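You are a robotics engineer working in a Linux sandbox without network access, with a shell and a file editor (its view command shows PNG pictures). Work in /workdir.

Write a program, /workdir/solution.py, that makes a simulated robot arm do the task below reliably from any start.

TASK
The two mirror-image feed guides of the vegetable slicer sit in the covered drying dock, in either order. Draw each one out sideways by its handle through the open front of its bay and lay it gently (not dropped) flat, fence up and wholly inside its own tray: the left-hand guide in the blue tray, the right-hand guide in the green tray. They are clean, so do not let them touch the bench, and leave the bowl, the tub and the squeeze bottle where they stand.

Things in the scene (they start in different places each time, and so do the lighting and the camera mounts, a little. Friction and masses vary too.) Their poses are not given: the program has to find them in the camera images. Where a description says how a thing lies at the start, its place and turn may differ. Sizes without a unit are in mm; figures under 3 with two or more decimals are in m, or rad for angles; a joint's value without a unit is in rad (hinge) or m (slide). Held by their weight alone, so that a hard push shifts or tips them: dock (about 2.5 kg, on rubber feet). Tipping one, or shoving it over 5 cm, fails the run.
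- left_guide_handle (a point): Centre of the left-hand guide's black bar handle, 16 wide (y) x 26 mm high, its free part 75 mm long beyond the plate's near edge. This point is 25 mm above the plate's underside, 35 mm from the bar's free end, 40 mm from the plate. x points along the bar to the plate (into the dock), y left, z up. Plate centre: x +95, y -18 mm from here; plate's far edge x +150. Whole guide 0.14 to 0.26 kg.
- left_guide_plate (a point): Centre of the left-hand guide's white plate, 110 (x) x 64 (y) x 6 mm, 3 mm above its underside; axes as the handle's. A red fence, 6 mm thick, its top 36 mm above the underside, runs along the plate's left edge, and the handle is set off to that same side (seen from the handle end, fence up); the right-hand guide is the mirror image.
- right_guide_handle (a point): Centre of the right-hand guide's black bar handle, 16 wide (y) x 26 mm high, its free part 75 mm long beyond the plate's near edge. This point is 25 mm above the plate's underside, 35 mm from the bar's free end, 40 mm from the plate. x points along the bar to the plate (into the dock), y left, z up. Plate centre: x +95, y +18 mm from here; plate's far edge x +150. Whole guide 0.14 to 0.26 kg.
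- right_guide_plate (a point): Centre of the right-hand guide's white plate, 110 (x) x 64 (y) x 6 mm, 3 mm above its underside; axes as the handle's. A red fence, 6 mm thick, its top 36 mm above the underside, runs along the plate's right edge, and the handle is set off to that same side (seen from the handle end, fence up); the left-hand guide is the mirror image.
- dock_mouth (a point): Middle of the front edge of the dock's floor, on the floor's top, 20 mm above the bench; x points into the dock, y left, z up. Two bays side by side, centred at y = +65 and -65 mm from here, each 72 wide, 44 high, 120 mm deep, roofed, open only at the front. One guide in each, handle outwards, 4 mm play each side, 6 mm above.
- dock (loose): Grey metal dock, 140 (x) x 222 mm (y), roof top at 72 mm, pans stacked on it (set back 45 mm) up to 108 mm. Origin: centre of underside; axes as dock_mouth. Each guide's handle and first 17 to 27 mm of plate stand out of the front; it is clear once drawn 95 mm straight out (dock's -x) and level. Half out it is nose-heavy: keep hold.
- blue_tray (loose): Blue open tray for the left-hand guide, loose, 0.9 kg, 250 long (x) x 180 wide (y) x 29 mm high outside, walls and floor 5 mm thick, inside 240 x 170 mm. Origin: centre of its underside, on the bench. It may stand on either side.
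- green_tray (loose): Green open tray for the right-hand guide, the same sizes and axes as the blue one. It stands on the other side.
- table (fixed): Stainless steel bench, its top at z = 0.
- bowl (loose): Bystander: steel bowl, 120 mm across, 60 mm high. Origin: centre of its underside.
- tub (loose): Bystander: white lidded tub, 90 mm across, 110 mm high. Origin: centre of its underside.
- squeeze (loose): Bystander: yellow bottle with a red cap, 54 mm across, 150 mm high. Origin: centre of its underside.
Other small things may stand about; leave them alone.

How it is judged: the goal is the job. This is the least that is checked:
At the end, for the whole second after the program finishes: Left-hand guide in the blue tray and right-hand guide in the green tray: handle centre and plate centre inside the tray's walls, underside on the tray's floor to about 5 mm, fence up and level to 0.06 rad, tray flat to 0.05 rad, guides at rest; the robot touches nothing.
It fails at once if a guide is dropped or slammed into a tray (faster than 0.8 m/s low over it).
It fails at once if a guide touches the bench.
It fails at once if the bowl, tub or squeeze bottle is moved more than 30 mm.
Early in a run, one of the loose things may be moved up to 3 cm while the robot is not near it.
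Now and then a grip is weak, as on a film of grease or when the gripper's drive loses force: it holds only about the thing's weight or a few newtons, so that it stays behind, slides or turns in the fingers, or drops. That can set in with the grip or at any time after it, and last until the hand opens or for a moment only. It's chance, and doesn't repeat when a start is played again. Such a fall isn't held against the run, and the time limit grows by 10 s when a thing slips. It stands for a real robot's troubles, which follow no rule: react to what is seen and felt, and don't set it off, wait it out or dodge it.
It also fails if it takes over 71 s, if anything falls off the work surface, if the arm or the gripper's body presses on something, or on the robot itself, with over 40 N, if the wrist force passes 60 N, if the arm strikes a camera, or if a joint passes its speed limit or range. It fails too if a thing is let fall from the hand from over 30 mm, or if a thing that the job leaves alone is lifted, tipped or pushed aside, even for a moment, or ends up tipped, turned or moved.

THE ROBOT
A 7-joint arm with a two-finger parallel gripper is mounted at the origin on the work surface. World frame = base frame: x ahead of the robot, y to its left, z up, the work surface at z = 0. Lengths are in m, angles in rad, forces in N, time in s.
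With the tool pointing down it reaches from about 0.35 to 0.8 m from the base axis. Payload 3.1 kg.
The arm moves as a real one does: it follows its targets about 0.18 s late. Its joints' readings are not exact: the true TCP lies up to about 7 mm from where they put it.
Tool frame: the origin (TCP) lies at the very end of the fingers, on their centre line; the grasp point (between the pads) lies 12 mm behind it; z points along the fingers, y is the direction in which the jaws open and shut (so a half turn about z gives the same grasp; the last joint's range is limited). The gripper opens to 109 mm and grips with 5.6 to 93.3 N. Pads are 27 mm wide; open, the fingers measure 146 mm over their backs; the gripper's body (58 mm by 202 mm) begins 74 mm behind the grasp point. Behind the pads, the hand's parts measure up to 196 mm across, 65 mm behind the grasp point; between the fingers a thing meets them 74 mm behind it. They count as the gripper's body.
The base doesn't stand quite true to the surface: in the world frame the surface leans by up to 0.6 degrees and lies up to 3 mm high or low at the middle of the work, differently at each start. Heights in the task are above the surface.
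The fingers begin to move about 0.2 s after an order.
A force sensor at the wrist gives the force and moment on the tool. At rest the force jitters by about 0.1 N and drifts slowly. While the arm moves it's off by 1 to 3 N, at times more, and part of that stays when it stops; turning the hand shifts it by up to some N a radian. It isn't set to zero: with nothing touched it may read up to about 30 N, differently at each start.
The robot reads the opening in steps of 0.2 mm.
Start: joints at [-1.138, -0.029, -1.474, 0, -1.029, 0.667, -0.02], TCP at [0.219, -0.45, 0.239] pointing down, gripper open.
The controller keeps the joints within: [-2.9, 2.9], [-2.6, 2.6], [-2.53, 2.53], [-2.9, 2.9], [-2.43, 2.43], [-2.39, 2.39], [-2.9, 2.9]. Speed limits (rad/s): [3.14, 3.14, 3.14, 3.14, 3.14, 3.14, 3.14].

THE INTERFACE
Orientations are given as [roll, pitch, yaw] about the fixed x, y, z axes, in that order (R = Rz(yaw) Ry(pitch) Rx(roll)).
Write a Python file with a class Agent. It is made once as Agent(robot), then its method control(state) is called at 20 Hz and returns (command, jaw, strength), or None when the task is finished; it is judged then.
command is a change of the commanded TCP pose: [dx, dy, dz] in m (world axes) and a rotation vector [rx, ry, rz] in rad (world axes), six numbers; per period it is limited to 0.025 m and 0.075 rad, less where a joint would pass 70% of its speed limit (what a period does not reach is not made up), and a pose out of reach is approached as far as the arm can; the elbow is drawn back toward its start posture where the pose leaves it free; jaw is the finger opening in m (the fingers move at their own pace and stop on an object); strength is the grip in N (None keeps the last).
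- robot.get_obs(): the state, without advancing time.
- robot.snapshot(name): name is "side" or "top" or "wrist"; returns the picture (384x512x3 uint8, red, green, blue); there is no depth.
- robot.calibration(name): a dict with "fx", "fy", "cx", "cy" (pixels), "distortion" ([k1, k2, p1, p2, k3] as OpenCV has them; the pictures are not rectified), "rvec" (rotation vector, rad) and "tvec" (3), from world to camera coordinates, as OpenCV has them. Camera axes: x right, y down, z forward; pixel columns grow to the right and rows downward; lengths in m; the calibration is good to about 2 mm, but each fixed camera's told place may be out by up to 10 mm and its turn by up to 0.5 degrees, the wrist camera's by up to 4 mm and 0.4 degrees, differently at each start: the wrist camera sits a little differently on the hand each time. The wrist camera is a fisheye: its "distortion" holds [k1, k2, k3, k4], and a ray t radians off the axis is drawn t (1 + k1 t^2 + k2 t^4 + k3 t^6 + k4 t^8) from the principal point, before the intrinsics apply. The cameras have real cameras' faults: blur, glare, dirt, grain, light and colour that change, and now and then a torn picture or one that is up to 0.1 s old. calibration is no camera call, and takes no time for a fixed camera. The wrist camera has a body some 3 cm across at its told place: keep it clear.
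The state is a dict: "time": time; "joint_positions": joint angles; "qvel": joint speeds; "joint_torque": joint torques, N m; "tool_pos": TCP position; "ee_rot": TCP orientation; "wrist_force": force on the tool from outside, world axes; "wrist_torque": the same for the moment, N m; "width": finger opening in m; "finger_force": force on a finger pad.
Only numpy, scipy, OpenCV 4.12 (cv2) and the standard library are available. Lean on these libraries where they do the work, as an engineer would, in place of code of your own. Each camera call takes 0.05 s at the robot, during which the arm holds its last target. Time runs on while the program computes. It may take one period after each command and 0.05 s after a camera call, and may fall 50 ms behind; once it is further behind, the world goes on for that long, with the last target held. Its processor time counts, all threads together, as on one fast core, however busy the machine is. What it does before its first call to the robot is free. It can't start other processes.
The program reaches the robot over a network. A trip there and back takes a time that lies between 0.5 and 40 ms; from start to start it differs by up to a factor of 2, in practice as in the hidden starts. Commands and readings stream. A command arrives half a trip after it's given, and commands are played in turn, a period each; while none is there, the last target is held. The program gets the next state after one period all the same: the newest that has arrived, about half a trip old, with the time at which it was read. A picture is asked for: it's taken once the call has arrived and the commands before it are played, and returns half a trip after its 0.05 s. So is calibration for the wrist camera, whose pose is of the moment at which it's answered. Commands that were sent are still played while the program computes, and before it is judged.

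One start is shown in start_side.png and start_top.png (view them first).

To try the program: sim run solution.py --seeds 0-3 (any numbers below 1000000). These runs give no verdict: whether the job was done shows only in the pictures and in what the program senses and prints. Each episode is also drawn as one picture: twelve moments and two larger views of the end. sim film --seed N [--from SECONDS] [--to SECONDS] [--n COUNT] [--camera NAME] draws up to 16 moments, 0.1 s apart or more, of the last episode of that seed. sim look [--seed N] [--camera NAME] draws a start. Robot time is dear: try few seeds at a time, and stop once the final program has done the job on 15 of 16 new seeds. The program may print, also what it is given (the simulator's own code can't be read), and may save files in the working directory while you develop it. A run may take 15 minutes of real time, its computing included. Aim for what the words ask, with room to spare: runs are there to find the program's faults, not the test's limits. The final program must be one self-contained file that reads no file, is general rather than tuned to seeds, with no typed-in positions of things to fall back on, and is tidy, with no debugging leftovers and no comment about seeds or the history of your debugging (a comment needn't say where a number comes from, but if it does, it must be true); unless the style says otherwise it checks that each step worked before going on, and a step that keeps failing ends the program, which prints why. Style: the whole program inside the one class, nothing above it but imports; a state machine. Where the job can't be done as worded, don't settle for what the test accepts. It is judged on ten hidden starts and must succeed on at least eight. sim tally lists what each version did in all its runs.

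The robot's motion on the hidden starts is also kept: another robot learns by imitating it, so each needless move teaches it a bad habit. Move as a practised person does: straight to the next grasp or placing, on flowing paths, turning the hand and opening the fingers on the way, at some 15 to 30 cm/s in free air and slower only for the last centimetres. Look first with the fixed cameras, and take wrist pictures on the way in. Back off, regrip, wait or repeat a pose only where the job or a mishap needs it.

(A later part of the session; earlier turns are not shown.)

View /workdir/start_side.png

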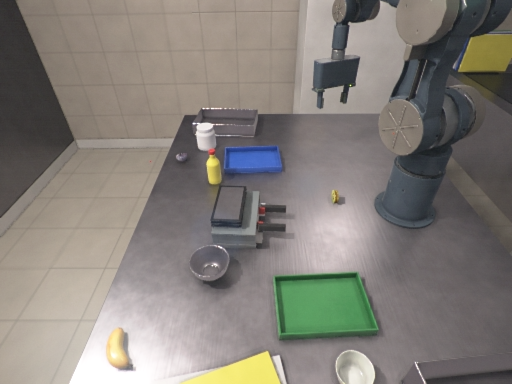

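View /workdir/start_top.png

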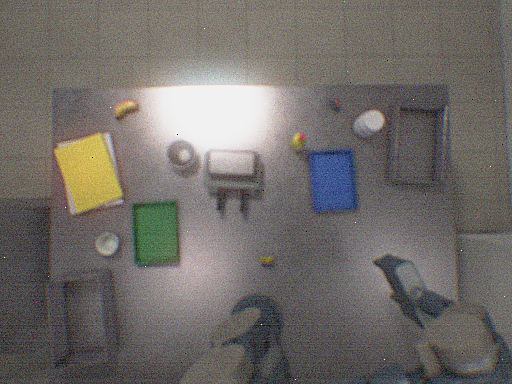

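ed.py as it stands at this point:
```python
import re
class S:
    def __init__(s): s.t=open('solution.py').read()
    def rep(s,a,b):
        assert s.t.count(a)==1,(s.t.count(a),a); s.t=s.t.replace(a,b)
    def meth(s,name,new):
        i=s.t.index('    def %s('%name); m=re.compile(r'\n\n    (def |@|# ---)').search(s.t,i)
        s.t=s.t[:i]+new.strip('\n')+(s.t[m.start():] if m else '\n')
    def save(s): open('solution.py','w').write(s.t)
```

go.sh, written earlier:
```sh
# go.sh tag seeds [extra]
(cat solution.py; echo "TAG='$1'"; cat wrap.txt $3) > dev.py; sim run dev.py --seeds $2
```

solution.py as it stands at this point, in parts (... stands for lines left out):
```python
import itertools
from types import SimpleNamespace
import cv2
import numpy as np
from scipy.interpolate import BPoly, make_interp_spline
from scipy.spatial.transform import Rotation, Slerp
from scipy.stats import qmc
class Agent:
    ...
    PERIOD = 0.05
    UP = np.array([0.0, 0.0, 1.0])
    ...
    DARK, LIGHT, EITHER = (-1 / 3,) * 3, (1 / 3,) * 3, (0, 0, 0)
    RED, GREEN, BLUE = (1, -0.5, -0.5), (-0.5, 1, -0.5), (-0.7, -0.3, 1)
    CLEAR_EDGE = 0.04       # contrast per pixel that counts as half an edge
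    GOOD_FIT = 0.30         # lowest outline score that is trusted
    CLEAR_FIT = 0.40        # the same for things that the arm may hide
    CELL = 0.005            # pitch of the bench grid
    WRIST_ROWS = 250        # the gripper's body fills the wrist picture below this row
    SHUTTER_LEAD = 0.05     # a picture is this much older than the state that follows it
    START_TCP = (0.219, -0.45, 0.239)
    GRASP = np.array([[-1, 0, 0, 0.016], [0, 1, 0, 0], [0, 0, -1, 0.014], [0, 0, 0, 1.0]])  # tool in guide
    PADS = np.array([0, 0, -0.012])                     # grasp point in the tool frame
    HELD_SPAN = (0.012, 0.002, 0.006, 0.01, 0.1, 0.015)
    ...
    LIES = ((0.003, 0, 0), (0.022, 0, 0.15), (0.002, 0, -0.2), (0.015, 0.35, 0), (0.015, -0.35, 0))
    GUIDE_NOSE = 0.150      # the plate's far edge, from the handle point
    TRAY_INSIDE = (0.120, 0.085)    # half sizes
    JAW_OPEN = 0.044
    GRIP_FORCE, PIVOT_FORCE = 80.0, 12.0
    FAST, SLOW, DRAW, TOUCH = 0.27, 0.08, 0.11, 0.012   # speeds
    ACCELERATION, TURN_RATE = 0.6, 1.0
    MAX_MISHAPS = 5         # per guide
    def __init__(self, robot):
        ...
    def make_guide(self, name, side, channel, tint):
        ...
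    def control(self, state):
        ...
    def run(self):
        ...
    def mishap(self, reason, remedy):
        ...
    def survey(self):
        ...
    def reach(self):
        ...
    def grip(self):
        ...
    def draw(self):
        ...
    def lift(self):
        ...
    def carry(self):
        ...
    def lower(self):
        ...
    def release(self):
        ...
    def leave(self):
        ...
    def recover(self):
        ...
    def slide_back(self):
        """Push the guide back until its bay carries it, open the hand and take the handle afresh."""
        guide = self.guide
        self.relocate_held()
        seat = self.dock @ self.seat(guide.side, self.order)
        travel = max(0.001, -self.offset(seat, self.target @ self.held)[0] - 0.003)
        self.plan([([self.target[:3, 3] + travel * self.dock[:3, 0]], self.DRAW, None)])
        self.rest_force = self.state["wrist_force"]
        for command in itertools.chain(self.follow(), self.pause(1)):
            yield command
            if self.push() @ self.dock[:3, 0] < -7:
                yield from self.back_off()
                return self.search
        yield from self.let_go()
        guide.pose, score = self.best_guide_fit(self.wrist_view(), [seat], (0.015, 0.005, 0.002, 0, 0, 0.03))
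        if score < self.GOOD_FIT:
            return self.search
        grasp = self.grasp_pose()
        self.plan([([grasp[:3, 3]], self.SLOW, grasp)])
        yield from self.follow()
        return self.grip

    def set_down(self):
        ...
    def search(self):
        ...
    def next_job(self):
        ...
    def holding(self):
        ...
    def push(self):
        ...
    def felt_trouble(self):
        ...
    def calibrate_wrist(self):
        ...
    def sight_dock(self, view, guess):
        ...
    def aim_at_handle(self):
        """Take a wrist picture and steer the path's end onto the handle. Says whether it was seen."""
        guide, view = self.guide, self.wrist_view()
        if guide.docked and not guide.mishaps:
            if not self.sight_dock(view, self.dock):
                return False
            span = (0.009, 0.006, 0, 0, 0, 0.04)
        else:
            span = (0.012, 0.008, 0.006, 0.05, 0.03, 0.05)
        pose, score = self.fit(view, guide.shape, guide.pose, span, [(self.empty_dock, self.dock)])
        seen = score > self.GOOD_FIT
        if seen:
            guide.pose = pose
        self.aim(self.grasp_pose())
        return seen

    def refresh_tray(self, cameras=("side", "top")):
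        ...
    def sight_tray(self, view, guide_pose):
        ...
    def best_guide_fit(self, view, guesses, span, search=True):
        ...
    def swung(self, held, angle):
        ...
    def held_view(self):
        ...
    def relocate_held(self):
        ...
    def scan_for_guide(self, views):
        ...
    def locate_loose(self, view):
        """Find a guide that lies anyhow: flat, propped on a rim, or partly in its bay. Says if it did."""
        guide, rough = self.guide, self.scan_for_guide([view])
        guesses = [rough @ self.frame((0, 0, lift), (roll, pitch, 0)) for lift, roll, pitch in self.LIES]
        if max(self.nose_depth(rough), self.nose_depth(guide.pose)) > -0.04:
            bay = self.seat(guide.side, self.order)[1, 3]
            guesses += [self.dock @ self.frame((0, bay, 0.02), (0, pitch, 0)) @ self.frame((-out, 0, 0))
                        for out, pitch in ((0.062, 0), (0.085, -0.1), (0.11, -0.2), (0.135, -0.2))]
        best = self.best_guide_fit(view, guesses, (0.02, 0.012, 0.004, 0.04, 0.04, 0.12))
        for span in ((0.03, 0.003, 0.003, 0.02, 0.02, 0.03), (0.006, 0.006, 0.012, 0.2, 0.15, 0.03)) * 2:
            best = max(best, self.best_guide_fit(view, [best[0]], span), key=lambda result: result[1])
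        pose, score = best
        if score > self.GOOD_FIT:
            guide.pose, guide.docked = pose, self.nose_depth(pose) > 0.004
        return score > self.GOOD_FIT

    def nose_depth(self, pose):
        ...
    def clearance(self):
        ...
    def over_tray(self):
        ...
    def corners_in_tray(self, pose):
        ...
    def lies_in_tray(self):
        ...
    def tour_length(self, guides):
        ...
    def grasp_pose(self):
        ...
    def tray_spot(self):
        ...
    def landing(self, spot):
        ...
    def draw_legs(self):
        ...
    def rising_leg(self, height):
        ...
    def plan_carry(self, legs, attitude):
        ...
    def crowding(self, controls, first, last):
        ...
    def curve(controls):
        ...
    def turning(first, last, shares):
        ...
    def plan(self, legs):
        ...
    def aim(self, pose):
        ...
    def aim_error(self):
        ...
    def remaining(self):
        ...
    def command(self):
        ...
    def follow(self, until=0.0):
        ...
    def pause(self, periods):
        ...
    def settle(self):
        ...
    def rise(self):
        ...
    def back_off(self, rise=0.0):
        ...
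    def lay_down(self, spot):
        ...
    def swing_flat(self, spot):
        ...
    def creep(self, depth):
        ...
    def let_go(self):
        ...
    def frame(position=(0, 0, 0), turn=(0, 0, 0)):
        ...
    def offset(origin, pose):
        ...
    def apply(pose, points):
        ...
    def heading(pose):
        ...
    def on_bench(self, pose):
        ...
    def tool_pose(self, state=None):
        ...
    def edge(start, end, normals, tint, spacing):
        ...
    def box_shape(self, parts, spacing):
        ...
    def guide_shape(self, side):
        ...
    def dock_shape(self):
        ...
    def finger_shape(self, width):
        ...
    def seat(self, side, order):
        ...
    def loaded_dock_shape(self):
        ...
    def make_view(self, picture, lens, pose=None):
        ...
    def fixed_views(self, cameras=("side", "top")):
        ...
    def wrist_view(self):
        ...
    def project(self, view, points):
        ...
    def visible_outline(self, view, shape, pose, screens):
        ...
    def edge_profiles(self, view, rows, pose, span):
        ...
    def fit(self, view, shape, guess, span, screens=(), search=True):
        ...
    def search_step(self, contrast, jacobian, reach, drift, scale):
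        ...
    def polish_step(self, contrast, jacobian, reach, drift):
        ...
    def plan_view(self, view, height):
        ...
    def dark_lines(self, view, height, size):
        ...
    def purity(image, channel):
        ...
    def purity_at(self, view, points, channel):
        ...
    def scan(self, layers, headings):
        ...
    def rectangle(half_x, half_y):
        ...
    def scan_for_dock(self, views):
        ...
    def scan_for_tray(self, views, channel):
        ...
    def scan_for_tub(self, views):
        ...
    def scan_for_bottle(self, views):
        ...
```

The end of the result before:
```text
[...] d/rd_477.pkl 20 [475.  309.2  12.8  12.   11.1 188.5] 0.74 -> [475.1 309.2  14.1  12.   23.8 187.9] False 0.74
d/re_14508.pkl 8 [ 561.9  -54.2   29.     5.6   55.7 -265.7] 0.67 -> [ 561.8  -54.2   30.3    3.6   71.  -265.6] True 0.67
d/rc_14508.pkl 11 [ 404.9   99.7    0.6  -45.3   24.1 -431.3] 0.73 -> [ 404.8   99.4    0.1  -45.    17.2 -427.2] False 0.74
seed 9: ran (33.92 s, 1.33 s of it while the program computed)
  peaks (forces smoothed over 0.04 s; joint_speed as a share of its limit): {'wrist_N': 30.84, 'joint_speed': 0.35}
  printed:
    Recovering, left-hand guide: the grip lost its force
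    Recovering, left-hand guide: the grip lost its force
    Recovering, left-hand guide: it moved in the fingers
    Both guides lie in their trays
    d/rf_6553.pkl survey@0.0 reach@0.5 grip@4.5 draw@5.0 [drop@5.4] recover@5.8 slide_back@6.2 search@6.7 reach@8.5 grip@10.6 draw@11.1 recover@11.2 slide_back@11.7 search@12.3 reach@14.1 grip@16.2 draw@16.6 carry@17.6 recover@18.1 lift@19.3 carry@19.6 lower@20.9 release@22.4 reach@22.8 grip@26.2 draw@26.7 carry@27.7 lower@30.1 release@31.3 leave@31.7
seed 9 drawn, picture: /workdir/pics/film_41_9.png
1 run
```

```bash
cd /workdir; python3 an.py d/rf_6553.pkl l 5.5 7.1 | cut -c1-130; python3 an.py d/rf_6553.pkl l 10.5 12.6 | cut -c1-130;  python3 an.py d/rf_6553.pkl l 16.3 17.8 | cut -c1-130; python3 an.py d/rf_6553.pkl f | tac | awk '!s[$1$4]++' | tac | grep -v tray | sed -n 9,34p
```

```text
5.54 draw [463.3 146.8  39.4] [23.6  4.1 -0.4] F [0. 0. 0.] T [0. 0. 0.] 15.7 79.9
5.59 draw [458.  145.9  39.6] [23.8  4.2 -0.2] F [-0.2 -0.8 -0.4] T [ 1.   1.  -0.6] 15.7 79.9
5.64 draw [452.6 145.   39.7] [23.8  4.2 -0.1] F [-0.5 -0.3 -0.8] T [1.1 2.6 0.2] 15.7 79.9
5.69 draw [447.4 144.2  39.8] [3.8 0.7 0. ] F [-0.8 -1.2  1. ] T [-0.  -7.5 -0.3] 18.5 0.0
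5.74 draw [442.5 143.4  40.1] [-4.9 -0.8  0.3] F [ 0.1 -0.7  1.5] T [  0.1 -10.9  -0.4] 20.8 0.0
5.79 recover [437.2 142.6  40.4] [-10.1  -1.6   0.6] F [-2.8 -0.9  0.8] T [ 3.  15.6 -0.3] 21.6 0.0
5.84 recover [436.6 142.7  40.8] [-10.8  -1.4   1. ] F [-4.5 -0.2  0.8] T [-3.8 30.5 -0.6] 21.8 0.0
5.89 recover [441.8 143.6  41.1] [-5.6 -0.5  1.3] F [ 0.2 -1.2  1.1] T [ 10.3 -12.    0.5] 22.0 0.0
5.94 recover [446.1 145.1  41. ] [-1.3  0.9  1.2] F [1.  0.7 1.8] T [ -4.9 -28.9  -0.3] 22.0 0.0
5.99 recover [447.3 145.3  40.1] [-0.1  1.1  0.3] F [1.  0.6 1.3] T [ -1.2 -22.7   0.7] 22.0 0.0
6.04 recover [446.4 144.8  38.9] [-1.   0.6 -0.9] F [-0.  -0.3  0.8] T [  3.2 -10.4   0.3] 22.0 0.0
6.09 recover [445.5 144.5  38.3] [-1.9  0.3 -1.6] F [-0.7 -0.2  0.8] T [ 0.  -4.5 -0.8] 22.0 0.0
6.14 recover [445.7 144.4  38.3] [-1.7  0.2 -1.6] F [-0.6 -0.3  0.8] T [ 1.9 -8.3 -0.2] 18.7 0.0
6.19 slide_back [446.  144.5  38.6] [-2.9  0.  -1.2] F [-1.4 -0.   1. ] T [-3.9  9.5 -1.4] 13.8 80.1
6.39 slide_back [446.1 144.3  38.7] [-5.7 -0.6 -1.1] F [-1.7 -0.1  0.8] T [-6.1 15.7 -2.9] 13.2 80.0
6.44 slide_back [446.2 144.3  38.7] [-10.1  -1.4  -1.1] F [-2.  -0.3  0.6] T [-5.7 18.1 -3.2] 13.2 80.0
6.49 slide_back [446.6 144.4  39. ] [-15.1  -2.2  -0.8] F [-2.2 -0.2  0.6] T [-0.7 27.  -1.2] 13.2 80.0
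6.54 slide_back [448.2 144.7  39.7] [-18.9  -2.9  -0.2] F [-2.8 -0.   1.3] T [ 1.1 48.3 -0.7] 13.2 80.0
6.59 slide_back [449.8 144.9  40. ] [-22.7  -3.5   0.2] F [-6.2 -0.6  3.9] T [ -1.1 120.   -2.8] 13.2 80.0
6.64 slide_back [450.7 144.9  39.8] [-7.  -1.2 -0. ] F [-11.4  -1.    7.4] T [-11.  236.1  -5.3] 13.2 80.1
6.69 slide_back [451.1 144.7  39.1] [ 0.4 -0.2 -0.7] F [-16.8  -1.3  12.1] T [-36.3 343.1  -6.4] 13.2 80.1
6.74 search [453.2 145.2  38.6] [ 2.5  0.3 -1.2] F [-17.9   0.   22. ] T [-64.9 386.6  -6.2] 13.2 80.2
6.79 search [455.7 145.7  38.6] [ 5.   0.8 -1.2] F [-10.3   0.5  14.6] T [-45.4 228.4  -3.7] 13.2 80.2
6.84 search [455.9 145.8  38.6] [ 5.2  0.9 -1.2] F [-6.6  0.6  9.6] T [-30.9 117.6  -5. ] 13.2 80.1
6.89 search [455.8 145.7  39.2] [ 5.1  0.8 -0.6] F [-2.5 -0.4  4.3] T [ 2.7 33.1 -6.1] 13.2 80.1
6.94 search [455.5 145.7  40. ] [4.8 0.8 0.2] F [-1.2 -0.6  2.9] T [ 3.1  2.4 -4.7] 13.2 80.1
6.99 search [455.1 145.7  40.3] [4.4 0.8 0.5] F [-0.5 -0.   1.6] T [ -0.1 -13.4   0.1] 16.5 0.0
7.04 search [454.  145.5  40.2] [3.3 0.6 0.4] F [-0.8 -0.2  1.1] T [ 0.6 -9.5 -0.3] 24.1 0.0
7.09 search [452.7 145.3  39.8] [ 2.   0.4 -1.5] F [-0.7 -0.4  1. ] T [ 1.5 -6.7 -0.1] 33.4 0.0
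10.53 reach [451.  144.1  19.6] [-0.9 -0.1  5.6] F [0. 0. 0.] T [0. 0. 0.] 44.1 0.0
10.57 grip [450.9 144.1  17.3] [-1.  -0.1  3.3] F [-0.2  0.5 -0.1] T [0.9 0.3 0. ] 44.1 0.0
10.62 grip [451.1 144.2  15.8] [-0.8  0.   1.8] F [ 0.1  0.2 -0.1] T [-0.4 -0.8  0.7] 44.1 0.0
10.80 grip [452.  144.6  14.2] [0.1 0.4 0.2] F [0.2 0.3 0.5] T [-0.3 -1.3  0.4] 43.3 0.0
10.85 grip [452.1 144.6  14.2] [0.2 0.5 0.2] F [0.2 0.3 0.9] T [ 0.  -1.   0.4] 37.1 0.0
10.90 grip [452.2 144.6  14.1] [0.3 0.5 0.1] F [0.3 0.3 0.8] T [-0.1 -2.   0.7] 28.4 0.0
10.95 grip [452.1 144.6  14.1] [0.2 0.5 0. ] F [0.2 0.2 0.9] T [ 0.2 -2.   0.9] 19.0 0.0
11.00 grip [452.  144.6  14. ] [ 0.1  0.4 -0. ] F [ 0.  -0.5  1.5] T [16.   3.5  6. ] 15.7 79.5
11.05 draw [452.  144.5  14. ] [ 0.4  0.4 -1.5] F [-0.4  0.4  1.9] T [0.9 3.2 0.8] 15.7 79.5
11.10 draw [452.  144.6  13.9] [ 1.2  0.6 -4.5] F [-0.1  0.2  2.1] T [10.9 -2.4  6. ] 15.7 79.5
11.15 draw [452.  144.6  13.9] [ 2.   0.7 -7.8] F [-0.4  0.3  2.4] T [ 3.8 -0.1  4.2] 15.7 79.5
11.20 draw [451.7 144.7  13.9] [0. 0. 0.] F [1.5 0.3 0.5] T [ 18.9 -29.2   1.4] 15.9 21.5
11.25 recover [449.6 144.6  15.1] [-2.1 -0.1  1.2] F [ 0.3 -0.4 -1.4] T [8.8 0.7 1. ] 15.9 14.7
11.30 recover [448.2 144.7  17.2] [-3.5  0.   3.3] F [-4.3 -0.3  1.5] T [ 4.  56.5  5.7] 15.9 14.0
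11.35 recover [452.4 145.6  17.6] [0.7 0.8 3.7] F [1.5 0.5 1.6] T [  5.6 -19.4   4.7] 15.9 13.9
11.40 recover [454.3 145.9  15.5] [2.5 1.2 1.6] F [2.6 0.5 1.8] T [ 10.2 -35.    4.3] 16.1 13.9
11.45 recover [452.3 145.6  13.1] [ 0.6  0.8 -0.8] F [1.5 0.5 1. ] T [  6.7 -31.8   1. ] 15.9 13.9
11.50 recover [450.2 145.1  11.7] [-1.5  0.4 -2.2] F [0.3 0.1 0.6] T [  7.9 -23.7  -1.1] 15.9 13.9
11.55 recover [449.7 145.   11.7] [-2.   0.3 -2.2] F [0.4 0.4 0.1] T [  7.8 -16.9  -0.4] 15.9 13.9
11.60 recover [449.7 145.   12.3] [-2.   0.2 -1.6] F [-0.7  0.1  0.4] T [ 3.2  0.3 -0.5] 15.9 13.9
11.65 recover [450.  145.1  12.9] [-1.8  0.3 -1.1] F [-1.   0.2  0.3] T [3.7 7.  3.5] 15.9 13.9
11.70 slide_back [450.3 145.1  13.1] [-2.9  0.1 -0.8] F [-0.6  0.2  0. ] T [3.7 2.9 3. ] 15.9 13.9
11.86 slide_back [451.  145.1  13.6] [-5.1 -0.3 -0.3] F [-0.6  0.2  0.2] T [4.5 3.  3.8] 15.9 13.9
11.91 slide_back [451.2 145.1  13.8] [-9.4 -1.  -0.2] F [-0.7  0.1  0.1] T [5.7 3.  3.9] 15.9 13.9
11.96 slide_back [451.5 145.1  13.9] [-14.6  -1.8  -0.1] F [-1.1 -0.   0.4] T [ 6.5 11.2  4.3] 15.9 13.9
12.01 slide_back [452.7 145.3  13.9] [-18.8  -2.5   0. ] F [-1.8 -0.3  0.8] T [ 8.8 21.   6. ] 15.9 13.9
12.06 slide_back [455.2 145.7  14. ] [-21.5  -2.9   0. ] F [-2.1 -0.6  0.3] T [12.6 23.6  5.4] 15.9 13.9
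12.11 slide_back [459.2 146.4  13.9] [-20.8  -2.7  -0. ] F [-2.   0.6 -0.1] T [11.8 19.5  6.3] 15.9 13.9
12.16 slide_back [462.6 146.9  14. ] [-19.9  -2.6   0.1] F [-6.3  0.1  6.3] T [ 15.9 114.5   8.7] 15.7 80.0
12.21 slide_back [463.9 146.9  14.1] [-3.7 -0.5  0. ] F [-13.   -1.   15.1] T [ 11.5 216.9   8.9] 15.7 80.0
12.26 slide_back [465.  146.9  14.1] [ 1.1 -0.   0. ] F [-17.6  -1.4  22. ] T [  1.4 300.8   4.8] 15.7 80.0
12.31 search [466.2 147.1  13.9] [ 2.3  0.1 -0.1] F [-19.    0.   27.8] T [-25.4 356.6   5.7] 15.7 79.9
12.36 search [466.7 147.3  13.7] [ 2.8  0.3 -0.4] F [-13.9  -0.2  25.4] T [  7.5 257.5  13.5] 15.7 80.0
12.41 search [466.7 147.3  13.8] [ 2.8  0.3 -0.2] F [-8.7  0.6 18.1] T [  8.3 166.9   8.1] 15.7 80.0
12.46 search [466.8 147.2  14.1] [2.9 0.3 0. ] F [-4.1  0.4 10.6] T [ 27.1 101.8   4.9] 15.7 80.0
12.51 search [466.8 147.3  14.2] [2.9 0.3 0.2] F [-1.2  0.1  6.1] T [35.3 66.7  3.1] 15.7 80.0
12.56 search [467.5 147.5  14. ] [ 3.5  0.6 -0. ] F [1.1 0.6 0.4] T [ -1.8 -23.4   1.4] 19.0 0.0
16.38 grip [462.9 146.   18.8] [0.1 0.4 0.2] F [0. 0. 0.] T [0. 0. 0.] 43.3 0.0
16.43 grip [463.  146.1  18.8] [0.2 0.4 0.1] F [-0.2 -0.1 -0.1] T [ 0.5 -0.  -0.3] 37.1 0.0
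16.48 grip [463.  146.1  18.7] [0.2 0.4 0.1] F [-0.2 -0.   0.1] T [-0.3  0.4 -0.2] 28.4 0.0
16.53 grip [462.9 146.1  18.7] [0.2 0.4 0. ] F [-0.2 -0.1 -0.1] T [ 0.   0.7 -0. ] 19.0 0.0
16.58 grip [462.8 146.1  18.6] [ 0.1  0.5 -0. ] F [-0.4  0.3  0.8] T [ 1.3  3.3 -1.6] 15.7 79.9
16.63 draw [462.8 146.1  18.6] [ 0.6  0.6 -1.4] F [-0.7  0.4  1.1] T [-3.1  4.9 -3.1] 15.7 79.9
16.68 draw [462.8 146.1  18.6] [ 1.6  0.8 -4.3] F [-0.6  0.5  1.5] T [-0.3 -1.2 -1.4] 15.7 79.9
16.73 draw [462.9 146.1  18.6] [ 2.6  1.  -7. ] F [-0.6  0.8  1.4] T [  4.9   4.8 -13.6] 15.7 80.0
16.78 draw [462.6 146.2  18.6] [ 3.2  1.2 -9.5] F [ 0.8 -0.2  0.3] T [ 15.8 -32.7  -1.1] 15.7 69.0
16.83 draw [460.2 146.1  19.8] [  2.    1.3 -11.5] F [-0.9 -0.3 -1.4] T [7.  5.6 1.2] 15.7 67.8
16.88 draw [458.1 146.1  22.1] [  1.2   1.6 -12.9] F [-2.7 -0.5 -1.3] T [ 3.4 23.9  0.1] 15.7 67.7
16.93 draw [458.5 146.2  24.8] [  3.6   2.  -13.1] F [-1.6 -0.5 -0.6] T [ 5.6 11.2  3. ] 15.7 67.7
16.98 draw [460.2 146.3  27.1] [ 10.7   3.  -10.9] F [ 0.  -0.1  0.2] T [  3.1 -10.2   2.6] 15.7 67.7
17.03 draw [461.2 146.1  28.1] [17.2  3.6 -9.8] F [ 2.3  0.7 -0.3] T [ -0.9 -46.5  -1. ] 15.7 67.7
17.08 draw [459.8 145.5  29. ] [21.2  3.9 -8.9] F [ 3.   0.  -0.9] T [  9.1 -60.8  -0.3] 15.7 67.7
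17.13 draw [456.2 144.8  30.5] [23.   3.9 -7.4] F [ 2.9  0.1 -1.4] T [  5.3 -48.9  -0.7] 15.7 67.7
17.18 draw [450.6 144.   32.2] [22.8  3.9 -5.7] F [ 0.1 -0.3 -1.3] T [  3.6 -28.2  -1. ] 15.7 67.7
17.30 draw [437.9 141.5  36.4] [15.6  2.3 -1.5] F [-1.5 -1.2 -1.4] T [ -3.2 -10.8  -6.1] 15.7 67.7
17.35 draw [435.2 141.3  37.6] [18.4  2.9 -0.3] F [-0.9 -0.4 -1.3] T [ -0.1 -20.6  -0.9] 15.7 67.7
17.40 draw [433.6 141.1  38.1] [22.2  3.5  0.2] F [ 1.6  0.1 -1.3] T [  1.5 -44.9  -1. ] 15.7 67.7
17.45 draw [430.1 140.6  38.2] [24.2  3.9  0.3] F [ 1.3  0.  -0.8] T [  2.2 -46.6  -1.6] 15.7 67.7
17.50 draw [424.8 139.8  38. ] [24.2  3.9  0.1] F [ 0.7 -0.2 -1. ] T [  4.8 -45.3  -1.1] 15.7 67.7
17.55 draw [419.  138.9  37.9] [23.8  3.9 -0.5] F [ 0.4 -0.5 -0.9] T [  5.4 -40.4  -2.1] 15.7 67.7
17.60 carry [413.5 138.1  37.8] [23.4  3.9 -2.6] F [ 0.1 -0.4 -0.9] T [  6.  -40.4  -1. ] 15.7 67.7
17.65 carry [408.2 137.4  37.9] [22.   3.7 -6.2] F [ 0.4 -0.3 -1.3] T [  3.9 -37.4  -1.2] 15.7 67.7
17.70 carry [402.7 136.5  38.1] [ 18.9   3.2 -10.9] F [ 0.5 -0.6 -1.9] T [  1.  -33.4  -0.1] 15.7 67.7
17.75 carry [396.9 135.6  38.8] [ 14.3   2.5 -15.6] F [ 0.2 -0.7 -2.4] T [  7.1 -31.8   1.5] 15.7 67.7
17.80 carry [391.3 134.7  40.5] [  9.    1.6 -19.4] F [-0.7 -0.3 -2.9] T [  3.6 -23.8  -0.7] 15.7 67.7
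6 4.57 grip dock [558.3  86.2   0.   -0.    0.  172. ] d [ 7.   7.7  0.  -0.   0.   1.9] 0.46
7 6.26 slide_back guide [ 433.7  143.     3.3   -3.3 -182.3  165.4] d [ -0.4  -0.   -2.1  -1.9 -16.9  -1.8] 0.53
8 8.50 search dockL [556.   77.    1.4   0.   -0.  157.2] d [  3.2  -1.    1.4   0.   -0.  -12.9] 0.39
8 8.50 search dock [555.9  77.4   1.5   0.   -0.  154.7] d [-0.1  0.4  0.1 -0.  -0.  -2.4] 0.51
8 8.50 search guide [ 442.2  140.6   -3.3  -23.7 -230.9  176.8] d [-0.1 -0.  -0.4 -1.1 -2.8  0.1] 0.68
9 9.26 reach guide [ 442.1  140.9   -4.1  -20.3 -230.1  175.4] d [-0.2  0.4 -0.8  3.1  0.8 -1.4] 0.68
10 9.88 reach guide [ 442.2  141.7   -2.9  -26.  -226.   180.3] d [ 0.5  0.8  1.2 -4.6  4.   4.9] 0.64
13 11.76 slide_back guide [ 443.   144.     5.3   -3.2 -162.4  158.6] d [ -0.   -0.1  -0.5  -0.5 -12.    1.9] 0.58
14 14.12 search dockL [557.   76.3   0.   -0.   -0.  153. ] d [ 0.9 -1.2  0.  -0.  -0.  -1.7] 0.39
14 14.12 search dock [556.9  76.8   0.2  -0.   -0.  152. ] d [-0.1  0.5  0.2 -0.  -0.  -1. ] 0.50
14 14.12 search guide [ 451.8  142.4    1.6  -15.6 -189.   158.3] d [-0.1 -0.1  0.2 -4.4 10.2  0. ] 0.69
15 14.85 reach guide [ 452.1  142.7    0.7  -14.  -196.1  157.4] d [ 0.1  0.2 -0.8 -2.9  3.  -0.9] 0.68
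16 15.46 reach guide [ 452.   143.3    2.1  -24.4 -191.7  162.8] d [ 0.3  0.5  1.4 -9.4  4.3  5.4] 0.61
19 17.25 draw guide [436.  141.4  21.2  -3.2  -2.7 153.6] d [ 0.9 -0.3  2.7 -2.1  3.5  1.8] 0.50
20 18.02 carry guide [365.5 130.6  38.5  -0.7 173.2 159.1] d [ -4.8  -0.6  -1.7  -1.3 174.6   7.9] 0.43
21 18.07 carry guide [364.9 131.3  44.7  -1.  170.3 157.4] d [ -4.8  -0.6  -1.8  -1.1 173.2   8. ] 0.41
22 18.99 recover guide [364.1 134.1  98.8  -3.7 250.9 149.2] d [ 0.  -0.   0.8 -2.   7.2  0.3] 0.46
23 19.32 recover guide [364.3 134.  100.2  -5.7 255.9 149.5] d [ 0.  -0.1  0.5 -1.9  5.   0.5] 0.46
26 19.76 carry guide [364.2 134.9 104.4  -7.8 255.  145.2] d [ 0.  -0.   0.6 -2.2  4.   0.2] 0.46
27 20.43 carry guide [347.2 261.9 102.7 -11.6 102.1 -13.6] d [-0.3  0.1  0.5 -2.3 -1.   0.5] 0.51
28 20.85 carry guide [335.8 339.6  82.2  -3.   56.5 -54.8] d [-1.   0.1  1.5 -1.5 -5.9  1.9] 0.59
29 22.76 release guide [332.  359.1   5.7  -9.4 -17.8 -50.1] d [ -0.9   0.4   1.2  -9.2 -17.9   0.5] 0.70
30 24.82 reach dockL [555.8  77.   -0.8  -0.   -0.  145.1] d [-1.1  0.3 -0.8 -0.  -0.  -6.9] 0.46
30 24.82 reach dock [555.7  76.5  -0.7  -0.   -0.  148.6] d [-0.1 -0.4  0.1 -0.  -0.   3.4] 0.52
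30 24.82 reach guide [499.2 -15.   19.3  -0.   -0.  143.3] d [-7.5  0.9  0.   0.  -0.  -5.3] 0.58
31 25.38 reach dockL [554.3  78.7  -1.1  -0.    0.  153. ] d [-1.1  2.4 -1.1 -0.   0.   4.5] 0.48
```

```bash
cd /workdir; python3 - <<'E'
from ed import S
s=S()
s.rep("""        seat = self.dock @ self.seat(guide.side, self.order)
        travel = max(0.001, -self.offset(seat, self.target @ self.held)[0] - 0.003)
        self.plan([([self.target[:3, 3] + travel * self.dock[:3, 0]], self.DRAW, None)])
""","""        if (self.target @ self.held)[2, 0] > 0.08:      # tipped nose-up, it would wedge
            return self.search
        seat = self.dock @ self.seat(guide.side, self.order)
        drawn, aside = self.offset(seat, self.target @ self.held)[:2]
        _, back = self.landing(seat @ self.frame((max(drawn, -0.003), aside, 0.002)))
        self.plan([([back[:3, 3]], self.SLOW, back)])
""")
s.rep("self.dock[:3, 0] < -7","self.dock[:3, 0] < -5")
s.rep("""        pose, score = best
""","""        pose, score = best
        if self.nose_depth(pose) > 0.075:       # this far in, it lies flat on the bay's floor
            pose = self.frame((self.dock[2, 3] + 0.02) * self.UP) @ self.on_bench(pose)
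""")
s.rep("if guide.docked and not guide.mishaps:","if self.nose_depth(guide.pose) > 0.075:")
s.save()
E
bash go.sh g 2-5 i1.txt; bash go.sh g 7 i1.txt
```

```text
seed 2: ran (20.55 s, 2.14 s of it while the program computed)
  peaks (forces smoothed over 0.04 s; joint_speed as a share of its limit): {'wrist_N': 18.6, 'joint_speed': 0.2}
  printed:
    Recovering, left-hand guide: the grip lost its force
    Recovering, left-hand guide: the fingers missed its handle
    Stopping, left-hand guide: it is nowhere to be seen lying fence up
    d/rg_477.pkl survey@0.0 reach@0.6 grip@4.2 draw@4.7 carry@5.7 [drop@7.2] recover@7.7 set_down@8.1 search@8.1 reach@11.1 grip@13.6 search@14.8
seed 3: ran (24.09 s, 0.74 s of it while the program computed)
  peaks (forces smoothed over 0.04 s; joint_speed as a share of its limit): {'wrist_N': 7.28, 'joint_speed': 0.36}
  printed:
    Recovering, left-hand guide: the grip lost its force
    Both guides lie in their trays
    d/rg_5876.pkl survey@0.0 reach@0.6 grip@4.2 draw@4.7 [drop@5.6] carry@5.8 recover@6.0 set_down@6.5 search@6.5 reach@8.3 grip@10.4 lift@10.9 carry@11.4 lower@12.6 release@13.2 reach@13.6 grip@16.5 draw@17.0 carry@18.0 lower@20.3 release@21.5 leave@21.8
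seed 4: ran (22.28 s, 0.4 s of it while the program computed)
  peaks (forces smoothed over 0.04 s; joint_speed as a share of its limit): {'wrist_N': 10.22, 'joint_speed': 0.36}
  printed:
    Recovering, left-hand guide: the grip lost its force
    Both guides lie in their trays
    d/rg_14508.pkl survey@0.0 reach@0.5 grip@4.1 draw@4.6 [weak@5.0] recover@5.2 slide_back@5.5 grip@6.6 draw@7.1 carry@8.2 lower@10.5 release@11.5 reach@11.8 grip@15.0 draw@15.5 carry@16.6 lower@18.6 release@19.7 leave@20.0
seed 5: ran (20.74 s, 0.72 s of it while the program computed)
  peaks (forces smoothed over 0.04 s; joint_speed as a share of its limit): {'wrist_N': 10.76, 'joint_speed': 0.24}
  printed:
    Recovering, right-hand guide: the grip lost its force
    Both guides lie in their trays
    d/rg_2976.pkl survey@0.0 reach@0.5 grip@3.9 draw@4.4 carry@5.4 [weak@6.2] recover@6.4 lift@7.4 carry@7.6 lower@9.5 release@10.4 reach@10.8 grip@13.6 draw@14.0 carry@15.0 lower@17.3 release@18.1 leave@18.5
seed 2 drawn, picture: /workdir/pics/film_45_2.png
seed 3 drawn, picture: /workdir/pics/film_45_3.png
seed 4 drawn, picture: /workdir/pics/film_45_4.png
seed 5 drawn, picture: /workdir/pics/film_45_5.png
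4 run
seed 7: ran (28.5 s, 0.78 s of it while the program computed)
  peaks (forces smoothed over 0.04 s; joint_speed as a share of its limit): {'wrist_N': 11.3, 'joint_speed': 0.26}
  printed:
    Recovering, left-hand guide: it moved in the fingers
    Both guides lie in their trays
    d/rg_3482.pkl survey@0.0 reach@0.5 grip@4.2 draw@4.7 [loose@4.7] carry@5.7 recover@6.3 set_down@7.4 search@10.2 reach@11.9 grip@13.9 lift@14.4 carry@14.8 lower@16.6 release@17.6 reach@18.0 grip@20.5 draw@21.0 carry@22.1 lower@24.6 release@25.9 leave@26.2
seed 7 drawn, picture: /workdir/pics/film_46_7.png
1 run
```

View /workdir/pics/film_45_2.png

```bash
cd /workdir; python3 an.py d/rg_477.pkl f | tac | awk '!s[$1$4]++' | tac | grep -v tray | tail -9
```

View /workdir/a.png

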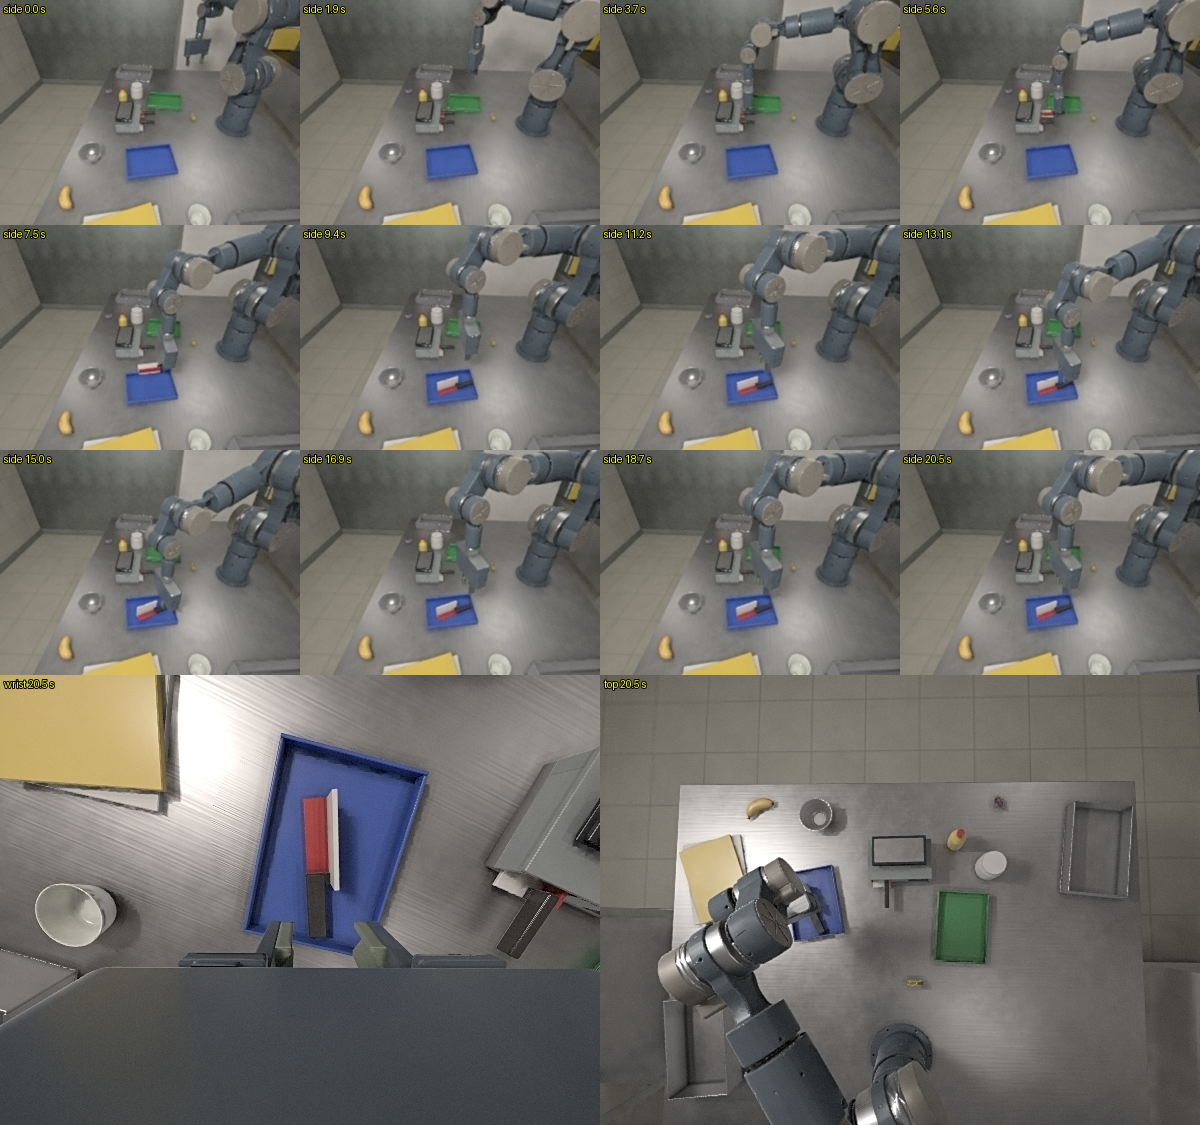

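```text
9 7.46 carry guide [443.7 223.1  88.7   3.7  -9.2 184.2] d [  0.7   0.3   1.3   4.  -10.8   4. ] 0.55
10 9.57 search guide [ 456.6  285.1   -0.3   65.3 -164.   380.3] d [-0.3  0.2 -0.6  5.2 13.5 -1. ] 0.27
13 11.14 search guide [449.2 302.9  17.9 633.5  -8.6 406.5] d [ 0.2 -0.3 -0.5  2.8 -3.8  2. ] 0.35
14 11.90 reach guide [448.8 302.5  17.2 641.2 -10.  409.8] d [-0.5 -0.7 -0.5  7.7  0.8  3.5] 0.32
15 12.51 reach guide [444.  303.3  14.4 669.   -4.3 414.4] d [-4.1  0.5 -3.8 27.9  7.4  0.2] 0.30
16 12.88 reach guide [442.4 301.8  18.5 683.5 -17.5 419. ] d [-6.2  2.5 -0.  42.4 -0.2 11.9] 0.31
19 16.73 search guide [ 459.6  291.9    8.   -62.2 -193.2  474.1] d [  0.3  -0.9   2.4 -34.    2.8   4.1] 0.23
22 17.92 search guide [ 456.7  294.4   22.4  323.6 -106.9  470.9] d [  0.4   0.8   2.4 -10.5 -24.1   9.1] 0.24
25 19.00 search guide [ 460.4  292.7   12.3  262.5 -125.6  491.7] d [ 0.1  1.1  0.7 30.6 -6.8 -2.6] 0.25
```

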